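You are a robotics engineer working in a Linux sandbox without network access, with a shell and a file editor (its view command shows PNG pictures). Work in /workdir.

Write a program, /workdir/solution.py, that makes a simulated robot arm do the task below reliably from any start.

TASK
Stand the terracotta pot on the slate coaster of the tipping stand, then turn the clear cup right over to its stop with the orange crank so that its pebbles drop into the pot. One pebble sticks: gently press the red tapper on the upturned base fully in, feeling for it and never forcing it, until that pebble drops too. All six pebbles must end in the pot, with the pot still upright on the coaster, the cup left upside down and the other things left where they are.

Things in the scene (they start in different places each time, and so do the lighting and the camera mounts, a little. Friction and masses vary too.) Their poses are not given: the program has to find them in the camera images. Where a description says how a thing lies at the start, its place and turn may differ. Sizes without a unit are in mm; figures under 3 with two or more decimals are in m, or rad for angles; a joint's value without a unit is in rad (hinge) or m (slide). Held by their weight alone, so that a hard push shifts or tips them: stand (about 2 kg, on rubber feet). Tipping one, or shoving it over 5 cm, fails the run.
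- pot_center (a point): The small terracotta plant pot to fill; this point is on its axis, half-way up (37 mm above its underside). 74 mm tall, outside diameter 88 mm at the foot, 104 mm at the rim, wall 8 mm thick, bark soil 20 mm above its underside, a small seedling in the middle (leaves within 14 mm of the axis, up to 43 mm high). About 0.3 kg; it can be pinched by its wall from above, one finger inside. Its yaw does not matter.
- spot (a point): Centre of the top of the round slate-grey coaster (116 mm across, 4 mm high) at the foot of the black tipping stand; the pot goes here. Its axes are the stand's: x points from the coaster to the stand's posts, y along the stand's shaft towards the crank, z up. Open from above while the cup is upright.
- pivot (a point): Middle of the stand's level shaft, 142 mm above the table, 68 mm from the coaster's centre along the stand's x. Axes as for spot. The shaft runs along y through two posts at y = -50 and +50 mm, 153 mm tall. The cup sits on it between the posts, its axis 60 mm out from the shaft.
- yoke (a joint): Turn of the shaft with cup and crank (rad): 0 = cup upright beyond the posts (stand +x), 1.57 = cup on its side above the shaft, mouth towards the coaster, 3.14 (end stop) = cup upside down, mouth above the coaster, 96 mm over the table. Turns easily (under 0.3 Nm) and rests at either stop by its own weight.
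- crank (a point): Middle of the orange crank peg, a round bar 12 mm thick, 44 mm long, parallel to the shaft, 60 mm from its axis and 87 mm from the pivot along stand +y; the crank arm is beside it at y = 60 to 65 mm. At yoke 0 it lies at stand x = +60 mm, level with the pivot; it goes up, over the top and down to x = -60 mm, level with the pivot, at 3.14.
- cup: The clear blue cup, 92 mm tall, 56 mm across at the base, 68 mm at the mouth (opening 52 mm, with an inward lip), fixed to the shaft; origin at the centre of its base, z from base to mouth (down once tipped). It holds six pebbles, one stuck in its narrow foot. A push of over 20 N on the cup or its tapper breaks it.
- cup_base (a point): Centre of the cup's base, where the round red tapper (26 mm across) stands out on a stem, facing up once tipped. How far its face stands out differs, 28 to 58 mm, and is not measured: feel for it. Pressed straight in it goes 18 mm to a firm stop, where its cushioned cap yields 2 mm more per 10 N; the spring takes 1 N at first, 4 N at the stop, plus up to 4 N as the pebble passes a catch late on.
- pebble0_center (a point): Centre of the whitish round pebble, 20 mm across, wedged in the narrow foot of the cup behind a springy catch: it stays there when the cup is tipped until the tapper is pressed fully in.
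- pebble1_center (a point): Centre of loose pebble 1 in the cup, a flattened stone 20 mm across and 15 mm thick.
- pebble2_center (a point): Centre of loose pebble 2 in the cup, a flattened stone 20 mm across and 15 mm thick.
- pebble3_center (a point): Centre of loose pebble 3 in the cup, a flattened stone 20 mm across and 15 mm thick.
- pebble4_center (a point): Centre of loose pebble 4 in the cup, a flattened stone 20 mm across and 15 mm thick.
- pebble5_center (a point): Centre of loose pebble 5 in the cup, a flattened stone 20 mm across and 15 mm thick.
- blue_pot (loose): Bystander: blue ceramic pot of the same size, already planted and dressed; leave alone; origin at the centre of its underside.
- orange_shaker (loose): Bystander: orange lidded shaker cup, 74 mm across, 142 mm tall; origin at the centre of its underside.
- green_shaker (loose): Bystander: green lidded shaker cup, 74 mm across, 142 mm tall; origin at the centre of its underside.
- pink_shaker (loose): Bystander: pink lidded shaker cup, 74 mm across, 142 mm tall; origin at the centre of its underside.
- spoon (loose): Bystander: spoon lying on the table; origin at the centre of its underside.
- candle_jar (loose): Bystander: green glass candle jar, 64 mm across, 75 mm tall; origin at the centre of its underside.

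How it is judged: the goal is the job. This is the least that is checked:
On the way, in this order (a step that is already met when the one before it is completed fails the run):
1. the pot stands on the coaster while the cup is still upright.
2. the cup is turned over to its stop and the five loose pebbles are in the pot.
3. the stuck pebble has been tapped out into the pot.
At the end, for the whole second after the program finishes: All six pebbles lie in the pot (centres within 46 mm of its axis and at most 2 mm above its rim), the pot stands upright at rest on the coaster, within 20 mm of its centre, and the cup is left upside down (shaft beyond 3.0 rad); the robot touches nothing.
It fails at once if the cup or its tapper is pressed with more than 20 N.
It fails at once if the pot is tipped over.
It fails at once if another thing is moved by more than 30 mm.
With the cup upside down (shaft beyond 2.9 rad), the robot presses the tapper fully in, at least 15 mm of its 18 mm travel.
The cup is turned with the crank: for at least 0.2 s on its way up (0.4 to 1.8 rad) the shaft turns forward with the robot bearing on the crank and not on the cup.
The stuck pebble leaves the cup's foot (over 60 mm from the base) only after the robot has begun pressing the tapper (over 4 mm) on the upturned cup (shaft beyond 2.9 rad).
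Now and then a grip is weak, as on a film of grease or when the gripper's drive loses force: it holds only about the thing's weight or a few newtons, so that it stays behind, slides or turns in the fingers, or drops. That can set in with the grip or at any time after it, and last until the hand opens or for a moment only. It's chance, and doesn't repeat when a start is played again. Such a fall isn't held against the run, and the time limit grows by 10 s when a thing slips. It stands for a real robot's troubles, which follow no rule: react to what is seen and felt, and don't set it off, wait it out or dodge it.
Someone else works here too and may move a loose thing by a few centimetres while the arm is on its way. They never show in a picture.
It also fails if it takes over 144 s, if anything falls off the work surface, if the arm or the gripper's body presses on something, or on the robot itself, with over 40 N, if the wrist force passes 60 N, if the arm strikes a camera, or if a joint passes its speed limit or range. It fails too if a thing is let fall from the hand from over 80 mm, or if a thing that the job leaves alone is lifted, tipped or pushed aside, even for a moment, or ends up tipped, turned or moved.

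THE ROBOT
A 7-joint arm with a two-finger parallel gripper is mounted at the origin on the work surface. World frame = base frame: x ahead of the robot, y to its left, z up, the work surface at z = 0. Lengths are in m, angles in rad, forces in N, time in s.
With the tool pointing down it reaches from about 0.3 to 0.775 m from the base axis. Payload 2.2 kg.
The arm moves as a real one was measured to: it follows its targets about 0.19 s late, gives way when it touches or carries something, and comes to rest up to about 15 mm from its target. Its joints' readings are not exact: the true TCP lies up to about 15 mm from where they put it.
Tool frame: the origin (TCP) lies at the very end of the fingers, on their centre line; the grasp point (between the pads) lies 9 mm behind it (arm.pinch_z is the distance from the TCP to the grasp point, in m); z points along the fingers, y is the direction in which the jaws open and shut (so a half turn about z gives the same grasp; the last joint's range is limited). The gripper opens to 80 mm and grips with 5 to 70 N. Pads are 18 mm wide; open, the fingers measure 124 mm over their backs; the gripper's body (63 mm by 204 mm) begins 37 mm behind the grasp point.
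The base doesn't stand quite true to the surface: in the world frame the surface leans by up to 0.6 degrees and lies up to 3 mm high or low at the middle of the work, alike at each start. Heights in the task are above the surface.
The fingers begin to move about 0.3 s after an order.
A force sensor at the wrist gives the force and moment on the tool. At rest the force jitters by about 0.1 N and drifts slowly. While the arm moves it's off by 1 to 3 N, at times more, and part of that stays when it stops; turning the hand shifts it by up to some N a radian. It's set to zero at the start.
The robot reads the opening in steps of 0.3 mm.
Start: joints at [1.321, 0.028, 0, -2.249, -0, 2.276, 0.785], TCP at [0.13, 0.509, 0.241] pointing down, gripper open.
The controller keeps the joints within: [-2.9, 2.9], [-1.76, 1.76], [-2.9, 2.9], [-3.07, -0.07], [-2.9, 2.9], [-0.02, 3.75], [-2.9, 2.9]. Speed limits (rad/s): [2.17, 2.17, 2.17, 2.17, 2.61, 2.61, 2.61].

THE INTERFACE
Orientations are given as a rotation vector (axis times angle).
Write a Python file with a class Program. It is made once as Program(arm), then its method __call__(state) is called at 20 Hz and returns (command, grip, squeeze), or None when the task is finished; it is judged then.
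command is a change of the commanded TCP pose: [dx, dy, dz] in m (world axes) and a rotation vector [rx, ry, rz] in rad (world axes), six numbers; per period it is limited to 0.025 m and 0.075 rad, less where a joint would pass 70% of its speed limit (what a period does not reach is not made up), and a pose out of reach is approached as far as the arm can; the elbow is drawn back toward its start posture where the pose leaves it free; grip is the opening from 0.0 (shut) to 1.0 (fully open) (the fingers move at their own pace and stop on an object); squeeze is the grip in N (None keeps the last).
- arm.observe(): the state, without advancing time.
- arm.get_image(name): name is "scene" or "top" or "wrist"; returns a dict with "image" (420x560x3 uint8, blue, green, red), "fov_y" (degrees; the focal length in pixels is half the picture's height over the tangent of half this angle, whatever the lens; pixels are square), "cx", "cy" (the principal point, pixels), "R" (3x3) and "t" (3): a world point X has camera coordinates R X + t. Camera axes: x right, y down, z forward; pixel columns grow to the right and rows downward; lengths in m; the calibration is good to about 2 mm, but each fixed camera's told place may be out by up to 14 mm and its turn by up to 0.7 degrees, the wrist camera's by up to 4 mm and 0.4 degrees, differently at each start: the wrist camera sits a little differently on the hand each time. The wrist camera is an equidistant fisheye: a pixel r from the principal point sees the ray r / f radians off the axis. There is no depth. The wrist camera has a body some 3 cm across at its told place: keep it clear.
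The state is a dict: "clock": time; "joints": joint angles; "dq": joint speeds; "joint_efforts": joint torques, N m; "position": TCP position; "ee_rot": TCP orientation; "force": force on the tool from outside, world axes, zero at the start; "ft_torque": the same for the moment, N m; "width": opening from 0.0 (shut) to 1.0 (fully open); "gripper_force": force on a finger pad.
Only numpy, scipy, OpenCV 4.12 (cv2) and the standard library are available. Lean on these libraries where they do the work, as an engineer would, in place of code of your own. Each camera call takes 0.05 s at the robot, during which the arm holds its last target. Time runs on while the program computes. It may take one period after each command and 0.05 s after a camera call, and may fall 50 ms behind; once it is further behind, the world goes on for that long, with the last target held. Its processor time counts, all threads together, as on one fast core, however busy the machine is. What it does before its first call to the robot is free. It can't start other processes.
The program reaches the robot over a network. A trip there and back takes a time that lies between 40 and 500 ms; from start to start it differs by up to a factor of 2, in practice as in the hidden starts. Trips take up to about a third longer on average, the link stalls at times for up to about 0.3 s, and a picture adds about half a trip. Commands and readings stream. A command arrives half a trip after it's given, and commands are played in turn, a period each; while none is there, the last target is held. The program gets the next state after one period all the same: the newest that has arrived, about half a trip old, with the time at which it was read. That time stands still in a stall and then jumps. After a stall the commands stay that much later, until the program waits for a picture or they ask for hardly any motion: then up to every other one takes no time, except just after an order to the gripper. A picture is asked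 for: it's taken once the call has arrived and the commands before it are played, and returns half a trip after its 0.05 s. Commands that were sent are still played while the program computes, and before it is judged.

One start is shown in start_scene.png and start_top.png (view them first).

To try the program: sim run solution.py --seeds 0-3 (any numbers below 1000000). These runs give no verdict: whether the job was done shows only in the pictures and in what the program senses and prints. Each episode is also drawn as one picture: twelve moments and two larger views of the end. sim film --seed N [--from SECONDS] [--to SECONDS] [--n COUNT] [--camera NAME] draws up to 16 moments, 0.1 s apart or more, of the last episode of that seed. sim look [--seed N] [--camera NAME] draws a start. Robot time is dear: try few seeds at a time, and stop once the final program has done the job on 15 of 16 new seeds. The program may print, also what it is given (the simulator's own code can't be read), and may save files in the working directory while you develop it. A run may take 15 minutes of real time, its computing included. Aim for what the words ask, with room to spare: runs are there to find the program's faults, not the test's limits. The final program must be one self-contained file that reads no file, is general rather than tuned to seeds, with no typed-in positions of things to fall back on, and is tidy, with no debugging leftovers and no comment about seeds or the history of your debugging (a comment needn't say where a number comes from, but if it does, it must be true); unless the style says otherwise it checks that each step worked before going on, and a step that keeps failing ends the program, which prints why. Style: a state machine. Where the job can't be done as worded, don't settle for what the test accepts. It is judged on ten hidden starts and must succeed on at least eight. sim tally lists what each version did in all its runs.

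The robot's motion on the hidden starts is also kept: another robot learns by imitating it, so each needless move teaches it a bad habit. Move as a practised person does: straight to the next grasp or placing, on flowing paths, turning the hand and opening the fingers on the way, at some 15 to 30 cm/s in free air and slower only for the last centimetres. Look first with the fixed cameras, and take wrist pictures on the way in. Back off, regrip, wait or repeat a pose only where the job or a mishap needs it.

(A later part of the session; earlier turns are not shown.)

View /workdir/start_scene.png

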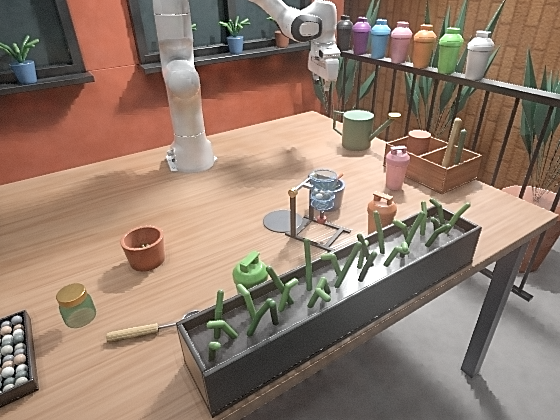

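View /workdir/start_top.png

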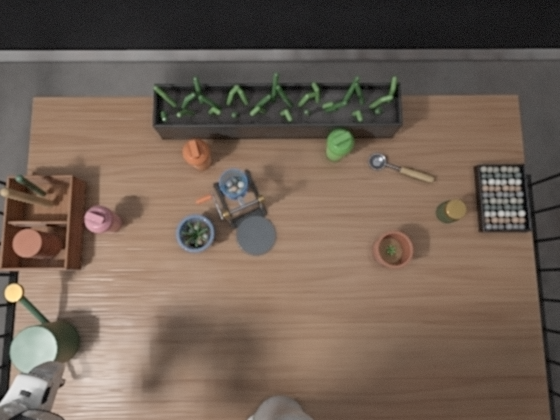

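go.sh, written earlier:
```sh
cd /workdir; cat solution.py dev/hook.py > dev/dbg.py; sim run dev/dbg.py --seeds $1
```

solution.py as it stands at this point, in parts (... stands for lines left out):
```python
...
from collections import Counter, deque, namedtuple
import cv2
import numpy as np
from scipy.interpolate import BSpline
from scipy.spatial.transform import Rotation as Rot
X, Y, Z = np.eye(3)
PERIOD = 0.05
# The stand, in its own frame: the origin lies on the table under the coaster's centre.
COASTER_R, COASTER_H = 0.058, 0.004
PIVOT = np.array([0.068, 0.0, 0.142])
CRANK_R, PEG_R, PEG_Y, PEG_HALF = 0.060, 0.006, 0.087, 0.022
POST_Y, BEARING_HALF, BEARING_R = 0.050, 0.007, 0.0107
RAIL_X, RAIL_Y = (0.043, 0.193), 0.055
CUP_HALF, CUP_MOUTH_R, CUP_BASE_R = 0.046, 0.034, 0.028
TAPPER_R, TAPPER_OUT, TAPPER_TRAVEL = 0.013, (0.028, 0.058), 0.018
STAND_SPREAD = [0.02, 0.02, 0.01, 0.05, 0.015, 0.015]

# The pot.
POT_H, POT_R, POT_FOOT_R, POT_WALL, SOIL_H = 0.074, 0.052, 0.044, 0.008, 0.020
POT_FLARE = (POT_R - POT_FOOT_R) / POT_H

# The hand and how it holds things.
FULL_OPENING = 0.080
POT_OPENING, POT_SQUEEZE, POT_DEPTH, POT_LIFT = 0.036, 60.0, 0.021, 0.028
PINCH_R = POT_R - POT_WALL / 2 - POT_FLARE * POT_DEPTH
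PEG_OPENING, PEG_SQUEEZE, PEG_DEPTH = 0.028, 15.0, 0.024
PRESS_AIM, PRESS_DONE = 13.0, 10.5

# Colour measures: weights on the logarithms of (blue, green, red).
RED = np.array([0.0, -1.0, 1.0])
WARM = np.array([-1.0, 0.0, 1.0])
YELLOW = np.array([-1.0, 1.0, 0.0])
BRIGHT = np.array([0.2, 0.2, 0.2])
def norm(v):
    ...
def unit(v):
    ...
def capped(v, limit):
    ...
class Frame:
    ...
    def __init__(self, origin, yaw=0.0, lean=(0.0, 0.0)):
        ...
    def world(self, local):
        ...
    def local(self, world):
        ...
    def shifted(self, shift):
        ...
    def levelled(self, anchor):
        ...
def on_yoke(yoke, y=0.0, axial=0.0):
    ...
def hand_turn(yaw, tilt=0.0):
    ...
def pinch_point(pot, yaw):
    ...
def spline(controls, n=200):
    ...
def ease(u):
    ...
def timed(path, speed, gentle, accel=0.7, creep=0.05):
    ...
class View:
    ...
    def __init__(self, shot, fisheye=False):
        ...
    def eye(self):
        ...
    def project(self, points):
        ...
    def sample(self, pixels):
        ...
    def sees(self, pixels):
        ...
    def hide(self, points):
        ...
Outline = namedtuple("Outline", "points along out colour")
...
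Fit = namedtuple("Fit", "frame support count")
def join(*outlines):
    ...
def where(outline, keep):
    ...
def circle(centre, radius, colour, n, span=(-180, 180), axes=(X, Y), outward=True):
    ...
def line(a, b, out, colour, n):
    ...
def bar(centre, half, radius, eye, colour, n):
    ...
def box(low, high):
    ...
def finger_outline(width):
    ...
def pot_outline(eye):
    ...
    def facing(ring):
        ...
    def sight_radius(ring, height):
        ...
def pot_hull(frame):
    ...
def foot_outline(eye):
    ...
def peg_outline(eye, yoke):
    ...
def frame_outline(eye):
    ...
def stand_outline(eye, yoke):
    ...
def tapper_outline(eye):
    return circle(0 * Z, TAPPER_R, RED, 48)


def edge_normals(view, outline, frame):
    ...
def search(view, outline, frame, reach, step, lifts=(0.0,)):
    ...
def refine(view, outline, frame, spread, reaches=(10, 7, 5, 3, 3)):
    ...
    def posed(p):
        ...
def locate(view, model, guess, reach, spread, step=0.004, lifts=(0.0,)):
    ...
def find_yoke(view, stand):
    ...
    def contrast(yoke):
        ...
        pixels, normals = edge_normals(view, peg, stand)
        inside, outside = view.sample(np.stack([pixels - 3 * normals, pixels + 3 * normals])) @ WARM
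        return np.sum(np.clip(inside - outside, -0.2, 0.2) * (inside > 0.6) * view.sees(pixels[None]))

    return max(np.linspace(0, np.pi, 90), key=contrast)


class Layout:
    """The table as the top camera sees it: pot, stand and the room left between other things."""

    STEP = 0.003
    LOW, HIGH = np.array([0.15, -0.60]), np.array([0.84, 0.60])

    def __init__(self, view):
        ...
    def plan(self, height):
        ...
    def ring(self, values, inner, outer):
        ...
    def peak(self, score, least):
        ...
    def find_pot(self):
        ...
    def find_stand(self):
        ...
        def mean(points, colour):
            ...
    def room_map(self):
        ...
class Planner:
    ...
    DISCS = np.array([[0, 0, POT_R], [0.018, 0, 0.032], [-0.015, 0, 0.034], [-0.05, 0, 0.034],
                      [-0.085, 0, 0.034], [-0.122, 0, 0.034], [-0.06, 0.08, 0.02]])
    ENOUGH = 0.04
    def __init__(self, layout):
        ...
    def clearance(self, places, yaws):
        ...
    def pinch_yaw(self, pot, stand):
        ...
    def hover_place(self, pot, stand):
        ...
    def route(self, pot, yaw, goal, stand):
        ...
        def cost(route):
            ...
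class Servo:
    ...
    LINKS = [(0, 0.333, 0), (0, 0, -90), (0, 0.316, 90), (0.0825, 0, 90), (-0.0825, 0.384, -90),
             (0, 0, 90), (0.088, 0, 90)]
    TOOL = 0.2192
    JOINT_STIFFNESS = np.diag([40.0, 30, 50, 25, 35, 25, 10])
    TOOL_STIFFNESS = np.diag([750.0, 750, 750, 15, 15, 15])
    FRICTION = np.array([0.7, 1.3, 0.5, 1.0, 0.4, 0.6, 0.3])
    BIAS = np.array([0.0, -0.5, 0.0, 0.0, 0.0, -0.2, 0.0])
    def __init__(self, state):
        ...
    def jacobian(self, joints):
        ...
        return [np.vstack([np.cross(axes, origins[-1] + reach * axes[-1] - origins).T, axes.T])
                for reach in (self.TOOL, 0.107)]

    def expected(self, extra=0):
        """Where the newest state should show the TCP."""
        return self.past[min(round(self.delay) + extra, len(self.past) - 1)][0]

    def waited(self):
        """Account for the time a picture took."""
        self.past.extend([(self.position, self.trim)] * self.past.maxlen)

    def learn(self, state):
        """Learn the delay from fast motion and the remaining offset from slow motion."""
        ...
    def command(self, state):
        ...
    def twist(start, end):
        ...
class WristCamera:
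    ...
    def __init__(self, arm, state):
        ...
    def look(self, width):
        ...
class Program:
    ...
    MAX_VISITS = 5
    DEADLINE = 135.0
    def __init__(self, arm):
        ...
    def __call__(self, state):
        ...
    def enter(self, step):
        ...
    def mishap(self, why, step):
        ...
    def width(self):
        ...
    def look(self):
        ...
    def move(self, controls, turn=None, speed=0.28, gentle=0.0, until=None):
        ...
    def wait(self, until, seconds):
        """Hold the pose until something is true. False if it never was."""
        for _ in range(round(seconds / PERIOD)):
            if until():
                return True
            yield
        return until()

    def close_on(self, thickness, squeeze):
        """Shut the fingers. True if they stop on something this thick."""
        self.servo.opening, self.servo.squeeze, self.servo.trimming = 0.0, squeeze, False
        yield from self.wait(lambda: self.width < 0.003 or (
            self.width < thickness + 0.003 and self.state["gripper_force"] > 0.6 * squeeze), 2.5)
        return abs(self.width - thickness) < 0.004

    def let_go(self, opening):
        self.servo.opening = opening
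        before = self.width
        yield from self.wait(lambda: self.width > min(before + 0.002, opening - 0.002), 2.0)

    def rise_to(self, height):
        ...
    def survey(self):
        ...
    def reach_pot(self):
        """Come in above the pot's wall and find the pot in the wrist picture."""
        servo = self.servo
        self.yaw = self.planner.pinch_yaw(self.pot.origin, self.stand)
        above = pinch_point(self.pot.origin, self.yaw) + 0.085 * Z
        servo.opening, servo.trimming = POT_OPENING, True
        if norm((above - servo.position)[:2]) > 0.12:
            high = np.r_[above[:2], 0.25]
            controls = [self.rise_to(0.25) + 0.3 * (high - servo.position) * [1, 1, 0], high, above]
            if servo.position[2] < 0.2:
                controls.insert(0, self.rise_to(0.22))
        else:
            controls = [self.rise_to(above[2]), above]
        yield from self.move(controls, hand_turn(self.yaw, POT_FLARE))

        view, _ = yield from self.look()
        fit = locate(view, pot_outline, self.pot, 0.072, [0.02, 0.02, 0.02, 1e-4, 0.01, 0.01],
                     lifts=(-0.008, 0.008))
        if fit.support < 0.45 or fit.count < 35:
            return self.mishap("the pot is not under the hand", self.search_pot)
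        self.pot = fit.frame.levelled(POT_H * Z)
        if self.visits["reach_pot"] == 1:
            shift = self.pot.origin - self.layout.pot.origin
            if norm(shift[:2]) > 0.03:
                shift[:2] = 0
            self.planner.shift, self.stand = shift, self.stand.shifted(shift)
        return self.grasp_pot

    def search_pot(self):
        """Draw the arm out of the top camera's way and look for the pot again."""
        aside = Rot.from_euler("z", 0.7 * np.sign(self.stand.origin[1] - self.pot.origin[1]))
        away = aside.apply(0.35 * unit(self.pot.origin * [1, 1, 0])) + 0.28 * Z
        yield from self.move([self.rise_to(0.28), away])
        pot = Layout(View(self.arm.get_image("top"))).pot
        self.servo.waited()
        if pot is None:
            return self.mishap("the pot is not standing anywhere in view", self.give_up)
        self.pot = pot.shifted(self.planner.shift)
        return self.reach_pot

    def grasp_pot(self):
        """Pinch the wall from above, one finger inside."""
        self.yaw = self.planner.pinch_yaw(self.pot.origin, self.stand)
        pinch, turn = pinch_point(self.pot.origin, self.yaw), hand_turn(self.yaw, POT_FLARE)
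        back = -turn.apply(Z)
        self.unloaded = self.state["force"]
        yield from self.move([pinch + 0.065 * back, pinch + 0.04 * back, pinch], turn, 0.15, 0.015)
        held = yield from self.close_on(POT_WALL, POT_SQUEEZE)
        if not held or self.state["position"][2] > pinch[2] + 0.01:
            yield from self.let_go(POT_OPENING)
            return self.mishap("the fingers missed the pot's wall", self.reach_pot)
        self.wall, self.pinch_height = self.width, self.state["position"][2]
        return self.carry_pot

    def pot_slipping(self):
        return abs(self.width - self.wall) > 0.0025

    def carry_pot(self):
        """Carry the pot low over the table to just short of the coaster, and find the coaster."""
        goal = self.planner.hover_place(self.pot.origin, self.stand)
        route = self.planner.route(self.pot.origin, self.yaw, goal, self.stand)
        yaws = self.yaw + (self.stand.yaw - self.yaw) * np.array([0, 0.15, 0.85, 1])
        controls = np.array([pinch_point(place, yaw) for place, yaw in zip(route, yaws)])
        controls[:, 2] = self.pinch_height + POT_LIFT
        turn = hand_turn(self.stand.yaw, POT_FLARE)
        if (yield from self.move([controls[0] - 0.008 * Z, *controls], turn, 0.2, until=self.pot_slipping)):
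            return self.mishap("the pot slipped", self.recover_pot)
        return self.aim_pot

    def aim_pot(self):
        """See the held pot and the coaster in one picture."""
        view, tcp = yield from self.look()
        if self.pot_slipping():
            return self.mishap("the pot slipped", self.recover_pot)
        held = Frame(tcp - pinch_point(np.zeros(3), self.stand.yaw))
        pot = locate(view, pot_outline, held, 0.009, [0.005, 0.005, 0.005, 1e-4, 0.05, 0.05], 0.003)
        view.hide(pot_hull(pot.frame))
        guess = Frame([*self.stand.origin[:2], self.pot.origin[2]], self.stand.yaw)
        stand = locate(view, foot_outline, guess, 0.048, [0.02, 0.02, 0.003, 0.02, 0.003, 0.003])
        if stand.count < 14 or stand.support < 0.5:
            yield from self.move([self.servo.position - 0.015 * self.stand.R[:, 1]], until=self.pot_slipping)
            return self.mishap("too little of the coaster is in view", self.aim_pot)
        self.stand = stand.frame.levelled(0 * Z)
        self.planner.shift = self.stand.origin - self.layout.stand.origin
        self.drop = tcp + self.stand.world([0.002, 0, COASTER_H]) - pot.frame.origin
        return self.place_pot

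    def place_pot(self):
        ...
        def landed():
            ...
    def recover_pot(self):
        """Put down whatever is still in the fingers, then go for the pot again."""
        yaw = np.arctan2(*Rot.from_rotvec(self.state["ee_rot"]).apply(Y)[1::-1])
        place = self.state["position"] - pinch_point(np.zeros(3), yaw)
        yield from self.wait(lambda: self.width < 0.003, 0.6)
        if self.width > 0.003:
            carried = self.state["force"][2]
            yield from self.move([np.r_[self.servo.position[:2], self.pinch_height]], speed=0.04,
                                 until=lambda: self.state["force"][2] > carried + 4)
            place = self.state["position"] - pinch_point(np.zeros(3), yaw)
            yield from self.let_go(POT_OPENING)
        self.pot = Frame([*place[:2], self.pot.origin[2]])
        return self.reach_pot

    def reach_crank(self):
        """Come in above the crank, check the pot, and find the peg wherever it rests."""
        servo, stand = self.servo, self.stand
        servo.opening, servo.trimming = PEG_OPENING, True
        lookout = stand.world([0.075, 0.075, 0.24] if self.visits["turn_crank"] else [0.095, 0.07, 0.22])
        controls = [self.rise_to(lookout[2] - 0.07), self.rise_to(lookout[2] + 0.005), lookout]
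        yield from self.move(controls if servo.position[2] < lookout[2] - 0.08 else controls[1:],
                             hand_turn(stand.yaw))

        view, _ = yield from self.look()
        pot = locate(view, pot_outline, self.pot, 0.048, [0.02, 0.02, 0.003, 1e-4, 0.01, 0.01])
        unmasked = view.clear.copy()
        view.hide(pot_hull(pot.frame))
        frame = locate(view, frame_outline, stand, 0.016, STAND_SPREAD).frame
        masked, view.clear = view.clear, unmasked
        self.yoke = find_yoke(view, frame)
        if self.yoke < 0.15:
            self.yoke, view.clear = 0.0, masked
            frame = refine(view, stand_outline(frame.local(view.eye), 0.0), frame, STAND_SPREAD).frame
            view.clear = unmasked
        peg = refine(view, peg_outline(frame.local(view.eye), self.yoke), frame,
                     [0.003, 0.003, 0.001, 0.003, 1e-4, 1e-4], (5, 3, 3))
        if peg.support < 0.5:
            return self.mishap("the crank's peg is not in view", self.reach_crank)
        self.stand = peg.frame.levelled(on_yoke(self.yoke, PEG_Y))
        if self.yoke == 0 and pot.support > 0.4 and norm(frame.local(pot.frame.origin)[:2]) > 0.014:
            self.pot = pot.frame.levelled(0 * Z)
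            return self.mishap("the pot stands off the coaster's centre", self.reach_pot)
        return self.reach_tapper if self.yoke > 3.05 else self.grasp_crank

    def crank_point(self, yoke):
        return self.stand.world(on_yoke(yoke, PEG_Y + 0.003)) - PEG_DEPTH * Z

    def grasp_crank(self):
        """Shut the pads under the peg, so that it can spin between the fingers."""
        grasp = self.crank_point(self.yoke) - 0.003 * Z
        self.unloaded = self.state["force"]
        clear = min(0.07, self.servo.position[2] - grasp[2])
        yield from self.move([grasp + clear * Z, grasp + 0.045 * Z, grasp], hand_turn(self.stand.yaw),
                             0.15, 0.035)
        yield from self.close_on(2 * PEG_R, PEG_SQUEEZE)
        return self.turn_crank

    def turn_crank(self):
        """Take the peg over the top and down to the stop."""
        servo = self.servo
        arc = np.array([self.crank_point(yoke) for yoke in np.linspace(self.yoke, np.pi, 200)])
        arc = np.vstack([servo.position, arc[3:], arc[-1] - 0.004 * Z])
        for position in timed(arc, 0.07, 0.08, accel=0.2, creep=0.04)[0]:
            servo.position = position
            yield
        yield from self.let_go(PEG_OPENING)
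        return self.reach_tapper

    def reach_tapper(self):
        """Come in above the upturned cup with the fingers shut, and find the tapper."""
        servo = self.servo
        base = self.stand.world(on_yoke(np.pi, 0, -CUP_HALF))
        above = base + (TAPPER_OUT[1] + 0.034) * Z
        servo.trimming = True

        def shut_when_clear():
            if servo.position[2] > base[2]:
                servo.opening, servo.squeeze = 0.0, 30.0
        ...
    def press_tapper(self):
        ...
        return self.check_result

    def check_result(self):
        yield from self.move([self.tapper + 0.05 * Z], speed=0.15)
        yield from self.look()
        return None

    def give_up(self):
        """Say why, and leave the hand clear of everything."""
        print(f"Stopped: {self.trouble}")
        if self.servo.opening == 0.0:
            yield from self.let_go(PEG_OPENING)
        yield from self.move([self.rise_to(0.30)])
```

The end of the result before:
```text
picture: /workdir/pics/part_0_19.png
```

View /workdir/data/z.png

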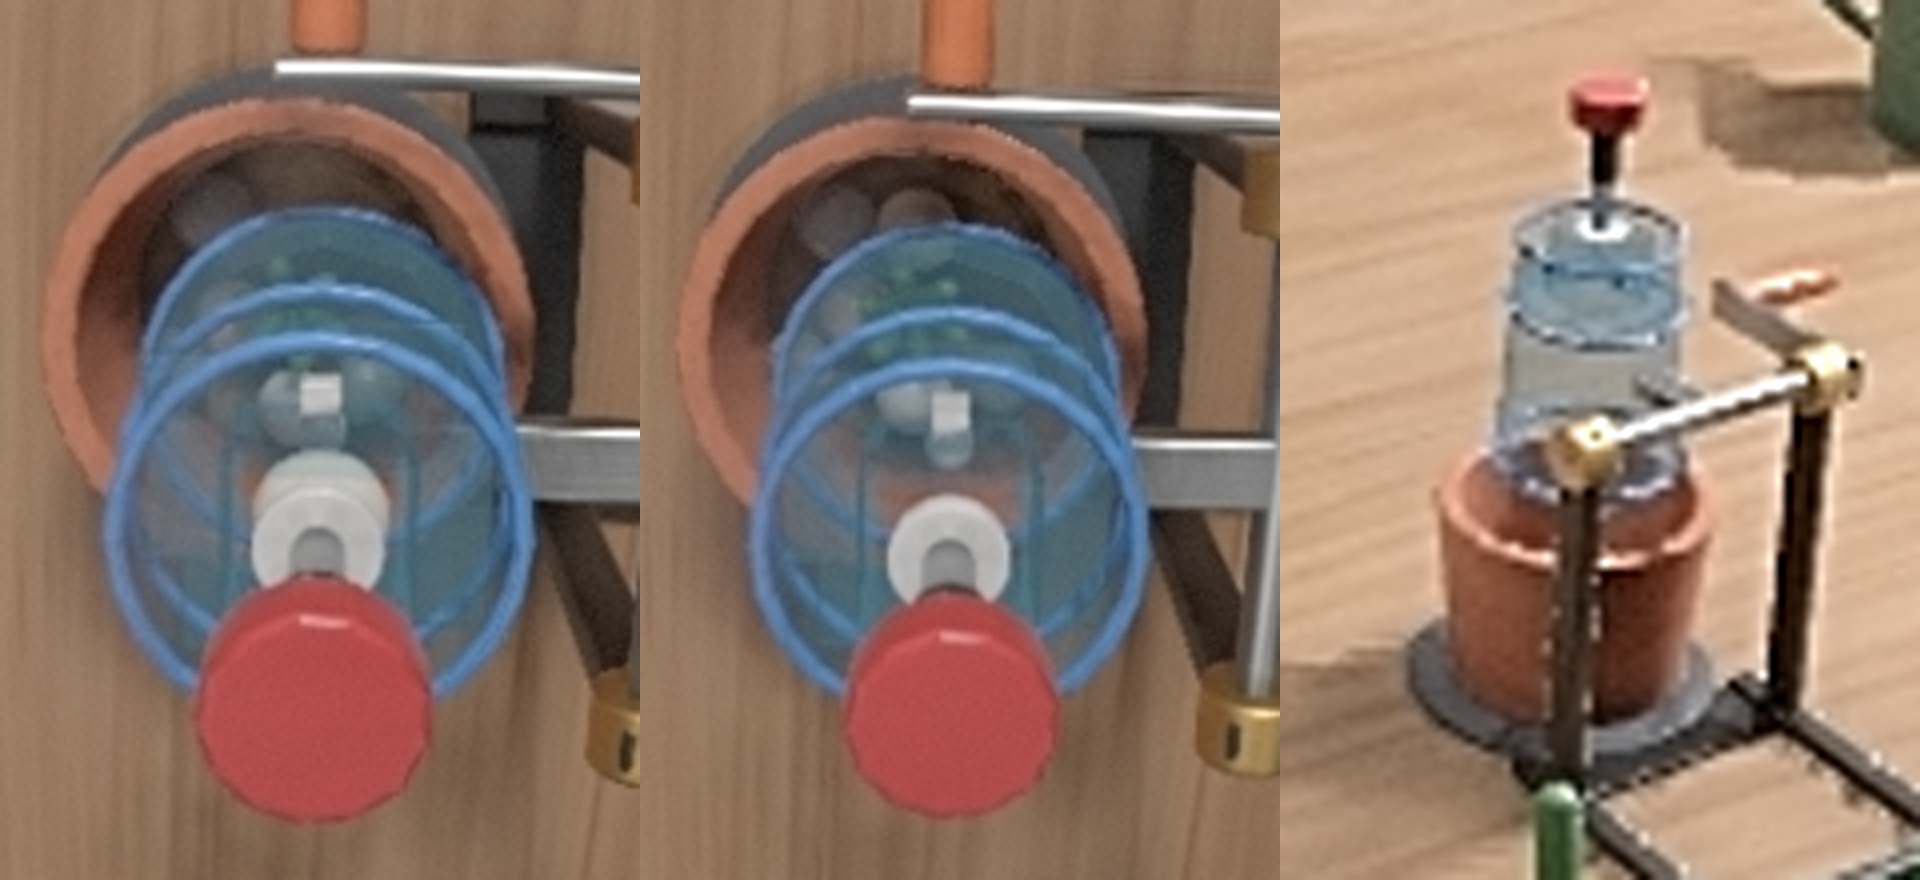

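```bash
cd /workdir; (for s in $(seq 43 140); do f=$(sim look --seed $s --camera top | cut -d' ' -f2); cp $f data/looks/top_$s.png; done)
cat > dev/a10.py <<'E'
import sys; sys.path.insert(0,'/workdir')
import solution as S
from solution import *
import pickle,glob,time
np.set_printoptions(precision=1,suppress=True,linewidth=220)
L=pickle.load(open(sorted(glob.glob('data/run_*'))[1],'rb'))
def tap(eye,T,R):
    top,low=circle(0*Z,R,RED,48),circle(-T*Z,R,RED,48)
    f=lambda c:((eye-c.points)*c.out).sum(1)>0
    return join(where(top,~f(top)),where(low,f(low)))
ims=[]
for i in (5,6):
    s=L['shots'][i]; v=View(s,True); v.t=v.t+v.R@(np.array([-1.3,-.8,-.6])*1e-3)
    f=locate(v,lambda e:stand_outline(e,np.pi),Frame([.560,.113,.009],.056),.016,STAND_SPREAD); g=f.frame
    print(g.origin*1000,np.degrees([g.yaw,*g.lean]),g.world([.008,0,.235])*1000,f.count,find_yoke(v,g))
    for T in (.006,.008,.01):
      for R in (.0125,.013):
        t=locate(v,lambda e:tap(e,T,R),Frame(g.world([.008,0,.231])),.012,[.01,.01,.01,1e-4,1e-4,1e-4],.002,np.arange(-.02,.021,.004)); print(T,R,t.frame.origin*1000,t.support)
    k=5; im=cv2.resize(s['image'],None,fx=k,fy=k,interpolation=cv2.INTER_CUBIC)
    o=join(stand_outline(g.local(v.eye),np.pi),circle(on_yoke(np.pi,0,-CUP_HALF),CUP_BASE_R,RED,60),circle(on_yoke(np.pi,0,-CUP_HALF+.014),.01,RED,30),circle(on_yoke(np.pi,0,-CUP_HALF),.01,RED,30))
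    for p in v.project(g.world(o.points)): cv2.circle(im,tuple(((p+.5)*k-.5).round().astype(int).tolist()),1,(0,255,0),-1)
    ims.append(im[20*k:310*k,210*k:410*k])
cv2.imwrite('data/z.png',np.hstack(ims))
sv=Servo(L['log'][0])
for j in (0,75,165,255,500):
    t,fl=sv.jacobian(L['log'][j]['joints']); C=t@np.linalg.solve(sv.JOINT_STIFFNESS+fl.T@sv.TOOL_STIFFNESS@fl,t.T); print(L['log'][j]['position']*1000,1/np.diag(C)[:3])
d=pickle.load(open(sorted(glob.glob('data/start*'))[0],'rb')); R=[]
for i in range(3,141):
    s=dict(d['top']); s['image']=cv2.imread('data/looks/top_%d.png'%i); l=Layout(View(s))
    if l.pot is None or l.stand is None: print('FAIL',i,l.pot,l.stand); continue
    pl=l.plan(.11); far=norm(l.grid-l.pot.origin[:2])>.08
    o=l.peak(l.ring((pl@RED>.42)&far,0,.034),0); b=l.peak(l.ring((l.plan(.074)@WARM<-.2)&(norm(l.grid-l.stand.world([.1,0,0])[:2])>.06),0.044,.052),0)
    R.append([i,*l.stand.origin[:2]*1000,np.degrees(l.stand.yaw),*l.stand.local(l.pot.origin)[:2]*1000,*(l.stand.local(o)[:2]*1000-[128,90]),*l.stand.local(b)[:2]*1000,*l.stand.world([.128,.09,0])[:2]*1000])
R=np.array(R); print(R.min(0),R.max(0))
for name,key in (('shaker',norm(R[:,6:8])),('blue',norm(R[:,8:10])),('pot',norm(R[:,4:6]-[70,0])),('pegx',-R[:,10]),('near',R[:,1])):
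    print(name); print(R[np.argsort(key)[:6]].round().astype(int))
E
python3 dev/a10.py; sim tally
```

View /workdir/data/z.png

```text
[559.5 111.9   9.1] [ 2.2 -1.  -0.3] [566.1 116.2 244.1] 121 3.141592653589793
0.006 0.0125 [565.5 120.9 250.3] 0.9166666666666666
0.006 0.013 [565.6 118.  245.1] 0.8958333333333334
0.008 0.0125 [565.5 118.8 247.3] 0.9791666666666666
0.008 0.013 [565.6 115.9 242. ] 0.9791666666666666
0.01 0.0125 [565.6 116.9 244.6] 1.0
0.01 0.013 [565.8 114.1 239.4] 1.0
[560.1 111.7  10.1] [ 2.  -1.2 -0.5] [566.2 116.9 245.1] 126 3.070995065868674
0.006 0.0125 [565.8 120.4 250.6] 0.8958333333333334
0.006 0.013 [566.  117.6 245.7] 0.875
0.008 0.0125 [565.8 118.8 248.5] 0.9166666666666666
0.008 0.013 [566.1 116.  243.6] 0.9166666666666666
0.01 0.0125 [566.1 116.4 245.1] 0.9791666666666666
0.01 0.013 [566.4 113.2 239.6] 0.9791666666666666
[130.6 508.9 242. ] [725.4 743.7 874.4]
[430.3 379.3  61.4] [711.5 697.4 908.2]
[511.4 123.2  66.6] [695.6 735.  930.7]
[683.1 213.6 128.7] [749.2 652.3 838.1]
[565.5 124.5 227.2] [735.4 700.4 856.9]
[   3.   412.2 -146.9  -25.1 -319.1 -470.5 -433.3  -56.2 -206.7 -360.9  518.8  -86.2] [140.  604.8 147.5  27.3 187.9 427.9 185.7 648.3 143.7 378.7 738.6 238.8]
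shaker
[[ 134  564  113   19  -38 -236   62   34  121    2  657  239]
 [  68  576   67   14 -154  162   74   58 -207 -361  678  186]
 [  70  572   45   16 -154 -188   88   33  120    1  671  166]
 [  21  492   96  -11   27  149   84  110   54 -295  634  160]
 [ 102  484  100    0   82 -357  134   34  119    3  612  189]
 [  60  455 -100    5  -45  258  110  100   63 -140  575    1]]
blue
[[  86  510   69    1 -100  139 -155  420  103   26  637  161]
 [  15  491   65    4  -11  149 -133  443  115    3  613  163]
 [  82  504  -78   14  -44 -187   35  562  116   -8  606   41]
 [  25  520  -98    2   31  427 -142  605  116   -5  645   -3]
 [  38  425  -15   -6  148 -190 -147  524  116    0  561   61]
 [  49  508 -101   -3   18  252 -202  605  116   -5  640  -17]]
pot
[[  80  478  -85  -14   94 -130   36  309  121   -5  624  -29]
 [ 125  499  -11   -4   50  132 -176  516  119    1  633   70]
 [ 138  439   41   17   51  148   95  423    2 -326  535  165]
 [  21  492   96  -11   27  149   84  110   54 -295  634  160]
 [  48  446  -57   -4  124 -146 -115  566  -11  321  580   25]
 [ 122  465  -14  -12  103 -154   85  208  120   -1  609   48]]
pegx
[[  63  601  -29   -7 -217  297 -303  520  123   -2  739   46]
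 [  55  567   -9  -24  -84  170 -433  438  119    3  721   22]
 [  71  584  -90   -6  -87  266  -50  244  119   -2  720  -14]
 [  32  587  -42   -2 -151  354 -253  544 -101 -232  718   43]
 [   5  577  -11   -7  -49  244 -295  502  138   -6  715   63]
 [  96  585  -63   -1 -173  188 -258  567  120   -3  715   24]]
near
[[  98  412  -27   -6   69 -300 -157  534  117   -2  549   48]
 [  38  425  -15   -6  148 -190 -147  524  116    0  561   61]
 [  75  426 -147  -12  -61  407 -234  648  122 -136  570  -86]
 [  24  429  -69   -3   15  389 -112  578   15 -179  562   14]
 [ 139  430    2  -12  134  163 -208  501   76 -210  573   64]
 [ 115  431  -51    2  -56 -310  -72  557  118   -3  556   43]]
version 1, dev/grab.py: 2 runs, on seeds 0-1; peak wrist force 0 N, highest fall 0 mm, largest shift of a thing to be left alone 0 mm
version 2, dev/exp1.py: 1 runs, on seeds 19; peak wrist force 1 N, highest fall 0 mm, largest shift of a thing to be left alone 0 mm
version 3, dev/dbg.py: 1 runs, on seeds 19; peak wrist force 10 N, highest fall 4 mm, largest shift of a thing to be left alone 0 mm
version 4, dev/dbg.py: 1 runs, on seeds 19; peak wrist force 12 N, highest fall 88 mm, largest shift of a thing to be left alone 0 mm
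The program as it stands hasn't run.
```

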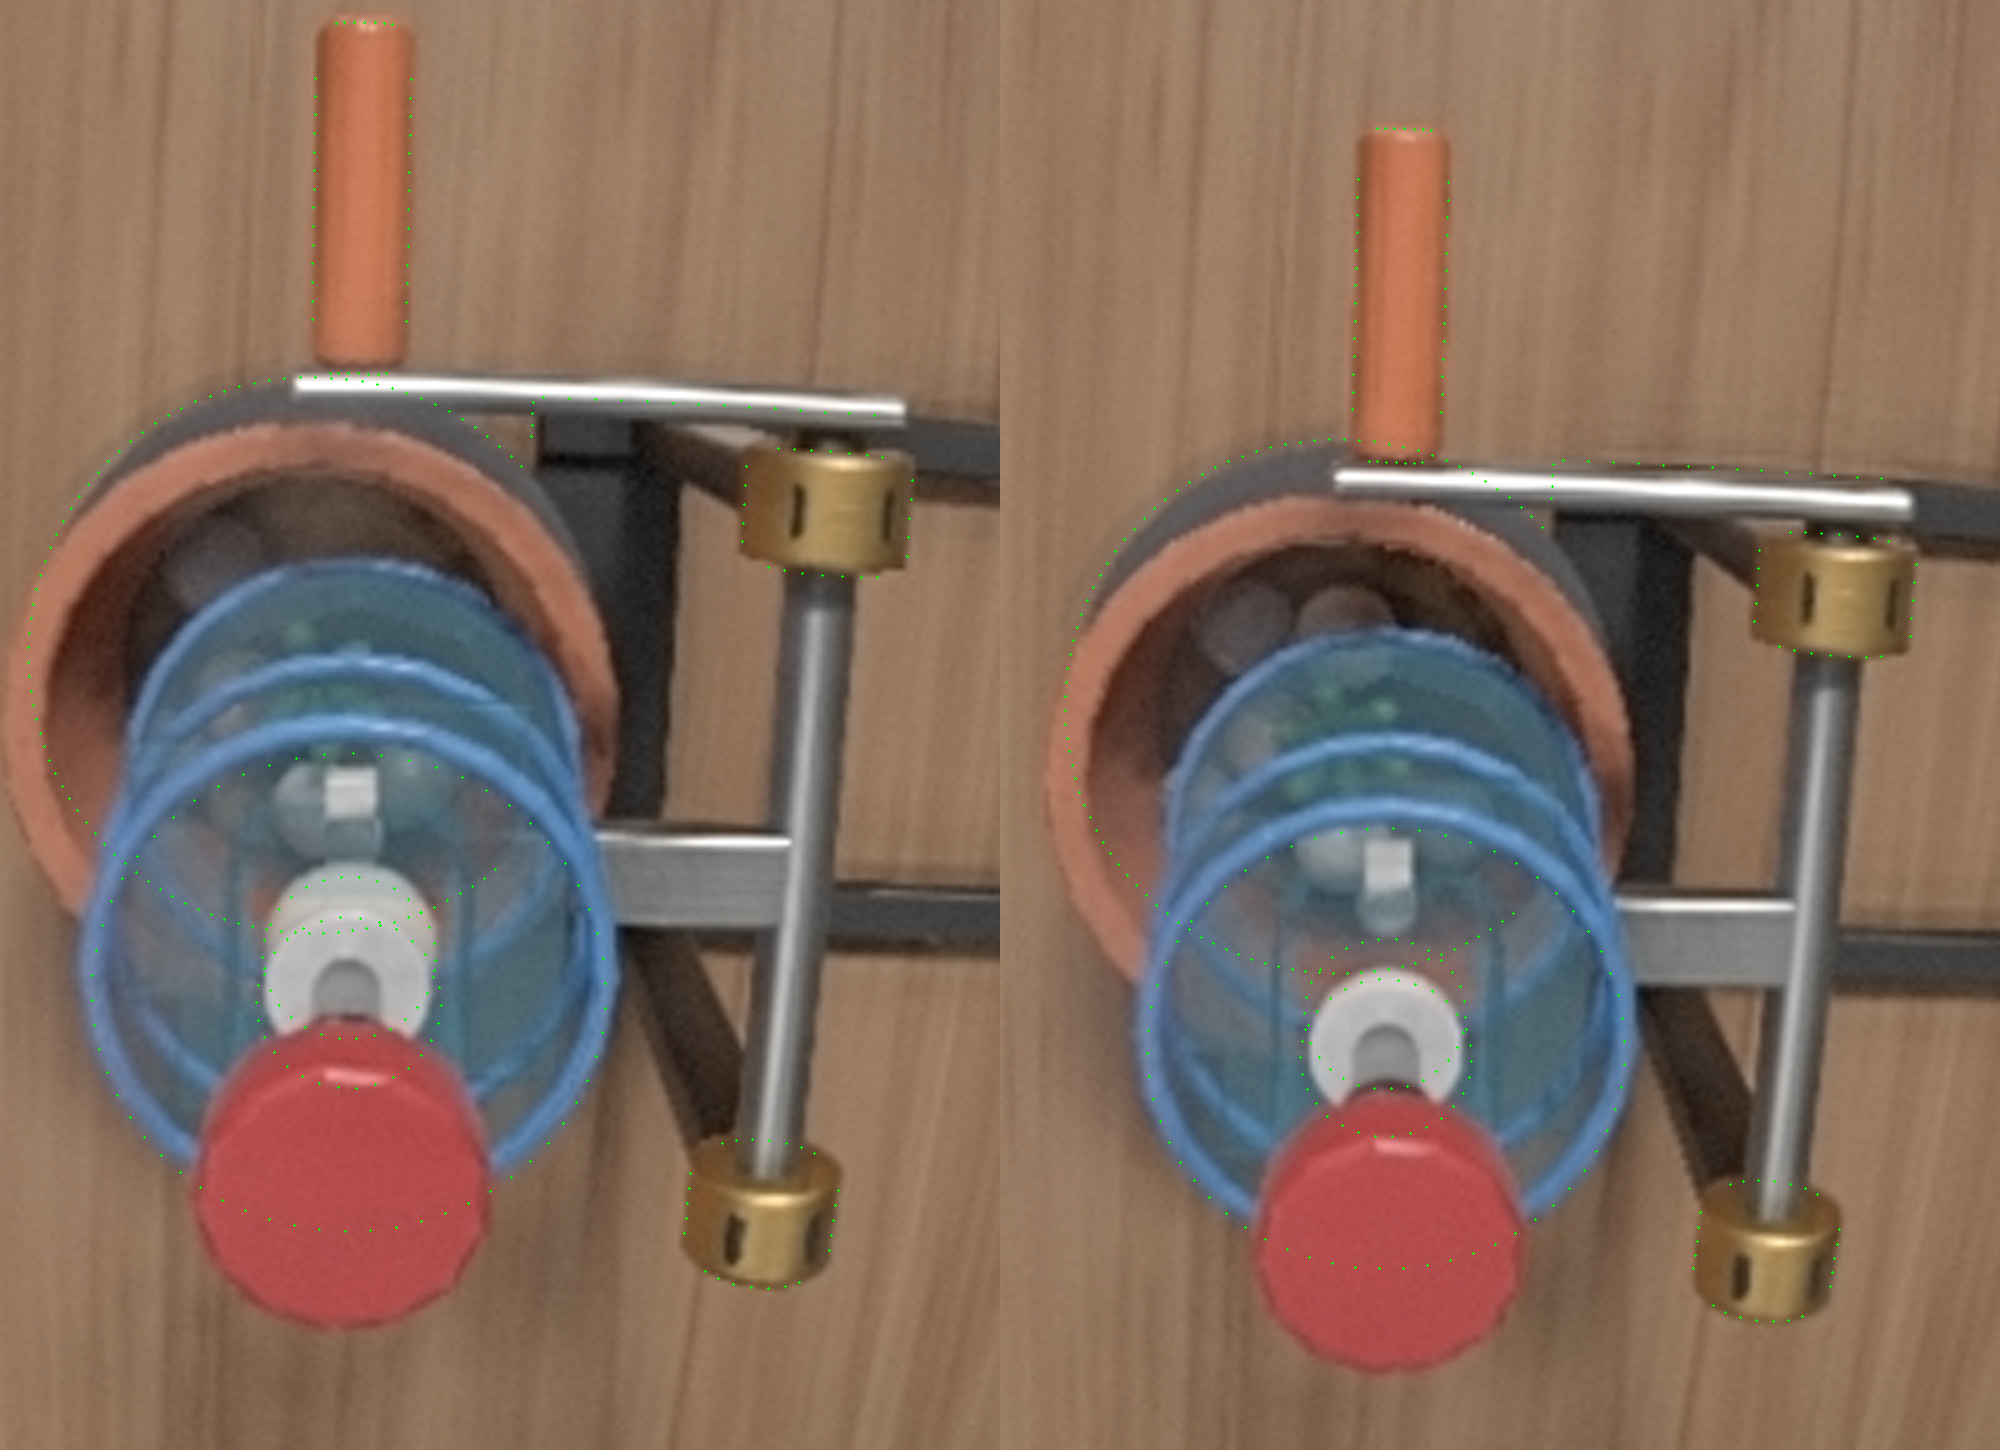

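```bash
cd /workdir; python3 - <<'E'
s=open('solution.py').read()
def rep(a,b):
    global s
    assert s.count(a)>=1,a
    s=s.replace(a,b)
rep('''    return circle(0 * Z, TAPPER_R, RED, 48)
''','''    """The red cap: the far edge of its face and the near edge of its underside."""
    face, under = (circle(-depth * Z, TAPPER_R, RED, 48) for depth in (0.0, TAPPER_THICK))
    near = ((eye - face.points) * face.out).sum(1) > 0
    return join(where(face, ~near), where(under, near))
''')
rep('TAPPER_R, TAPPER_OUT, TAPPER_TRAVEL = 0.013, (0.028, 0.058), 0.018','TAPPER_R, TAPPER_THICK, TAPPER_OUT, TAPPER_TRAVEL = 0.0125, 0.010, (0.028, 0.058), 0.018')
rep('PRESS_AIM, PRESS_DONE = 13.0, 10.5','PRESS_AIM, PRESS_DONE, ARM_STIFFNESS = 14.5, 10.5, 900.0')
rep('0.028, 15.0, 0.024','0.027, 15.0, 0.024')
rep('''        above = pinch_point(self.pot.origin, self.yaw) + 0.085 * Z
''','''        turn = hand_turn(self.yaw, POT_FLARE)
        above = pinch_point(self.pot.origin, self.yaw) - 0.085 * turn.apply(Z)
''')
rep('yield from self.move(controls, hand_turn(self.yaw, POT_FLARE))','yield from self.move(controls, turn)')
rep('locate(view, pot_outline, held, 0.009,','locate(view, pot_outline, held, 0.015,')
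rep('        self.unloaded = self.state["force"]\n','')
rep('''        self.pot = Frame([*place[:2], self.pot.origin[2]])
        return self.reach_pot
''','''        self.pot = Frame([*place[:2], self.pot.origin[2]])
        return self.reach_crank if norm(self.stand.local(place)[:2]) < 0.01 else self.reach_pot
''')
rep('frame = locate(view, frame_outline, stand, 0.016, STAND_SPREAD).frame','frame = locate(view, frame_outline, stand, 0.024, STAND_SPREAD).frame')
rep('self.yoke > 3.05','self.yoke > 3.0')
rep('''        yield from self.close_on(2 * PEG_R, PEG_SQUEEZE)
        return self.turn_crank
''','''        yield from self.shut(PEG_SQUEEZE)
        if self.width > 0.0095 or self.state["position"][2] > grasp[2] + 0.01:
            yield from self.let_go(PEG_OPENING)
            return self.mishap("the fingers did not shut under the peg", self.reach_crank)
        return self.turn_crank
''')
a=s.index('    def close_on'); b=s.index('    def let_go')
s=s[:a]+'''    def shut(self, squeeze):
        """Shut the fingers and wait until they have stopped."""
        self.servo.opening, self.servo.squeeze, self.servo.trimming = 0.0, squeeze, False
        yield from self.wait(lambda: self.width < 0.004 or (
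            self.width < 0.0095 and self.state["gripper_force"] > 0.5 * squeeze), 2.0)

'''+s[b:]
rep('''        held = yield from self.close_on(POT_WALL, POT_SQUEEZE)
        if not held or''','''        yield from self.shut(POT_SQUEEZE)
        if abs(self.width - POT_WALL) > 0.004 or''')
rep('''self.width < 0.0095 and self.state["gripper_force"] > 0.5 * squeeze''','''self.width < 0.0105 and self.state["gripper_force"] > 0.5 * squeeze''')
rep('self.width > 0.0095 or','self.width > 0.0105 or')
rep('''        for position in timed(arc, 0.07, 0.08, accel=0.2, creep=0.04)[0]:
            servo.position = position
            yield
''','''        unloaded = self.state["force"]
        for position in timed(arc, 0.07, 0.08, accel=0.2, creep=0.04)[0]:
            if self.width > 0.0105 or norm(self.state["force"] - unloaded) > 18:
                yield from self.let_go(PEG_OPENING)
                return self.mishap("the peg slipped or jammed", self.reach_crank)
            servo.position = position
            yield
''')
a=s.index('        view, _ = yield from self.look()\n        guess = Frame(base'); b=s.index('    def give_up')
s=s[:a]+'''        view, _ = yield from self.look()
        stand = self.see_tipped_stand(view)
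        guess = Frame(stand.world(on_yoke(np.pi, 0, -CUP_HALF - np.mean(TAPPER_OUT))))
        fit = locate(view, tapper_outline, guess, 0.008, [0.005, 0.002, 0.01, 1e-4, 1e-4, 1e-4], 0.002,
                     np.arange(-0.018, 0.019, 0.003))
        if fit.support < 0.6 or norm((fit.frame.origin - guess.origin)[:2]) > 0.011:
            return self.mishap("the cup is not upside down", self.reach_crank)
        self.tapper, self.lookout = fit.frame.origin, above
        self.stuck_shade = foot_shade(view, stand)
        return self.press_tapper

    def see_tipped_stand(self, view):
        view.hide(pot_hull(self.pot))
        stand = locate(view, lambda eye: stand_outline(eye, np.pi), self.stand, 0.016, STAND_SPREAD).frame
        view.clear[:] = 1
        return stand

    def press_tapper(self):
        """Feel for the tapper and press it to its stop."""
        servo = self.servo
        near = self.tapper + 0.007 * Z
        yield from self.move([near + 0.5 * (servo.position - near) * Z, near], speed=0.08)
        free, touched = self.state["force"][2], None
        for _ in range(round(10 / PERIOD)):
            height, push = self.state["position"][2], self.state["force"][2] - free
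            if push < 1.0 or touched is None:
                touched = height
            if push > PRESS_DONE or height < self.tapper[2] - TAPPER_TRAVEL - 0.015:
                break
            servo.trimming = height > self.tapper[2] + 0.003
            # The target never leads by more than would give the aimed force against a rigid stop.
            lowest = servo.past_target()[2] - (PRESS_AIM - push) / ARM_STIFFNESS
            servo.position = servo.position - np.clip(servo.position[2] - lowest, 0, 0.02 * PERIOD) * Z
            yield
        self.pressed = push > PRESS_DONE and max(touched, self.tapper[2]) - height > 0.8 * TAPPER_TRAVEL
        return self.check_result

    def check_result(self):
        """Lift off and see that the pebble has left the cup's foot."""
        yield from self.move([self.rise_to(self.tapper[2] + 0.02), self.lookout], speed=0.2)
        view, _ = yield from self.look()
        stand = self.see_tipped_stand(view)
        if foot_shade(view, stand) > self.stuck_shade - 0.15:
            return self.mishap("the pebble is still in the cup's foot", self.press_tapper)
        if not self.pressed:
            return self.mishap("the tapper's stop was not felt", self.press_tapper)
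        print("Done: the cup is upside down over the pot and its foot is empty.")
        return None

'''+s[b:]
rep('''class Layout:''','''def foot_shade(view, stand):
    """Whiteness where the stuck pebble shows beside the plunger of the upturned cup."""
    base = on_yoke(np.pi, 0, -CUP_HALF)
    spots = [[base + [x, y, 0] for x in (-0.004, 0.004) for y in (0.0115, 0.0125, 0.0135)]]
    return view.sample(view.project(stand.world(spots))).min(2).mean()


class Layout:''')
rep('''    def waited(self):''','''    def past_target(self):
        """A target old enough for its effect to show in the newest state."""
        return self.expected(1)

    def waited(self):''')
open('solution.py','w').write(s)
E
bash dev/go.sh 3,28,63 || bash dev/go.sh 3; 
```

```text
seed 3: ran (40.58 s)
  peaks (forces smoothed over 0.04 s; joint_speed as a share of its limit): {'wrist_N': 20.55, 'joint_speed': 0.67}; upsets: ['pot was moved 25 mm at 4.9 s']
  printed:
    9.2 s: the fingers missed the pot's wall
    14.0 s: the fingers missed the pot's wall
    26.4 s: the pot stands off the coaster's centre
    31.7 s: the fingers missed the pot's wall
    36.4 s: the fingers missed the pot's wall
    36.4 s: reach_pot keeps failing (the fingers missed the pot's wall)
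    Stopped: reach_pot keeps failing (the fingers missed the pot's wall)
    /workdir/data/run_1799217696316.pkl survey@0.0 reach_pot@0.0 grasp_pot@6.1 reach_pot@9.2 grasp_pot@10.9 reach_pot@14.0 grasp_pot@15.8 carry_pot@17.9 aim_pot@20.2 place_pot@21.1 reach_crank@23.8 reach_pot@26.4 grasp_pot@28.6 reach_pot@31.7 grasp_pot@33.3 reach_pot@36.4 None@37.6
seed 28: ran (32.14 s, 0.12 s of it while the program computed)
  peaks (forces smoothed over 0.04 s; joint_speed as a share of its limit): {'wrist_N': 12.47, 'joint_speed': 0.51}
  printed:
    Done: the cup is upside down over the pot and its foot is empty.
    /workdir/data/run_1799217638227.pkl survey@0.0 reach_pot@0.0 grasp_pot@4.9 carry_pot@7.0 aim_pot@8.9 place_pot@9.7 reach_crank@12.1 grasp_crank@14.5 turn_crank@17.0 reach_tapper@21.7 press_tapper@23.9 check_result@28.0 None@29.5
seed 63: ran (32.07 s, 0.08 s of it while the program computed)
  peaks (forces smoothed over 0.04 s; joint_speed as a share of its limit): {'wrist_N': 13.87, 'joint_speed': 0.5}; upsets: ['pot was moved 30 mm at 2.9 s']
  printed:
    Done: the cup is upside down over the pot and its foot is empty.
    /workdir/data/run_1799217643907.pkl survey@0.0 reach_pot@0.0 grasp_pot@3.6 carry_pot@5.7 aim_pot@8.1 place_pot@9.1 reach_crank@11.4 grasp_crank@13.9 turn_crank@16.4 reach_tapper@21.1 press_tapper@23.4 check_result@27.8 None@29.4
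seed 3 drawn, picture: /workdir/pics/film_8_3.png
seed 28 drawn, picture: /workdir/pics/film_8_28.png
seed 63 drawn, picture: /workdir/pics/film_8_63.png
3 run
```

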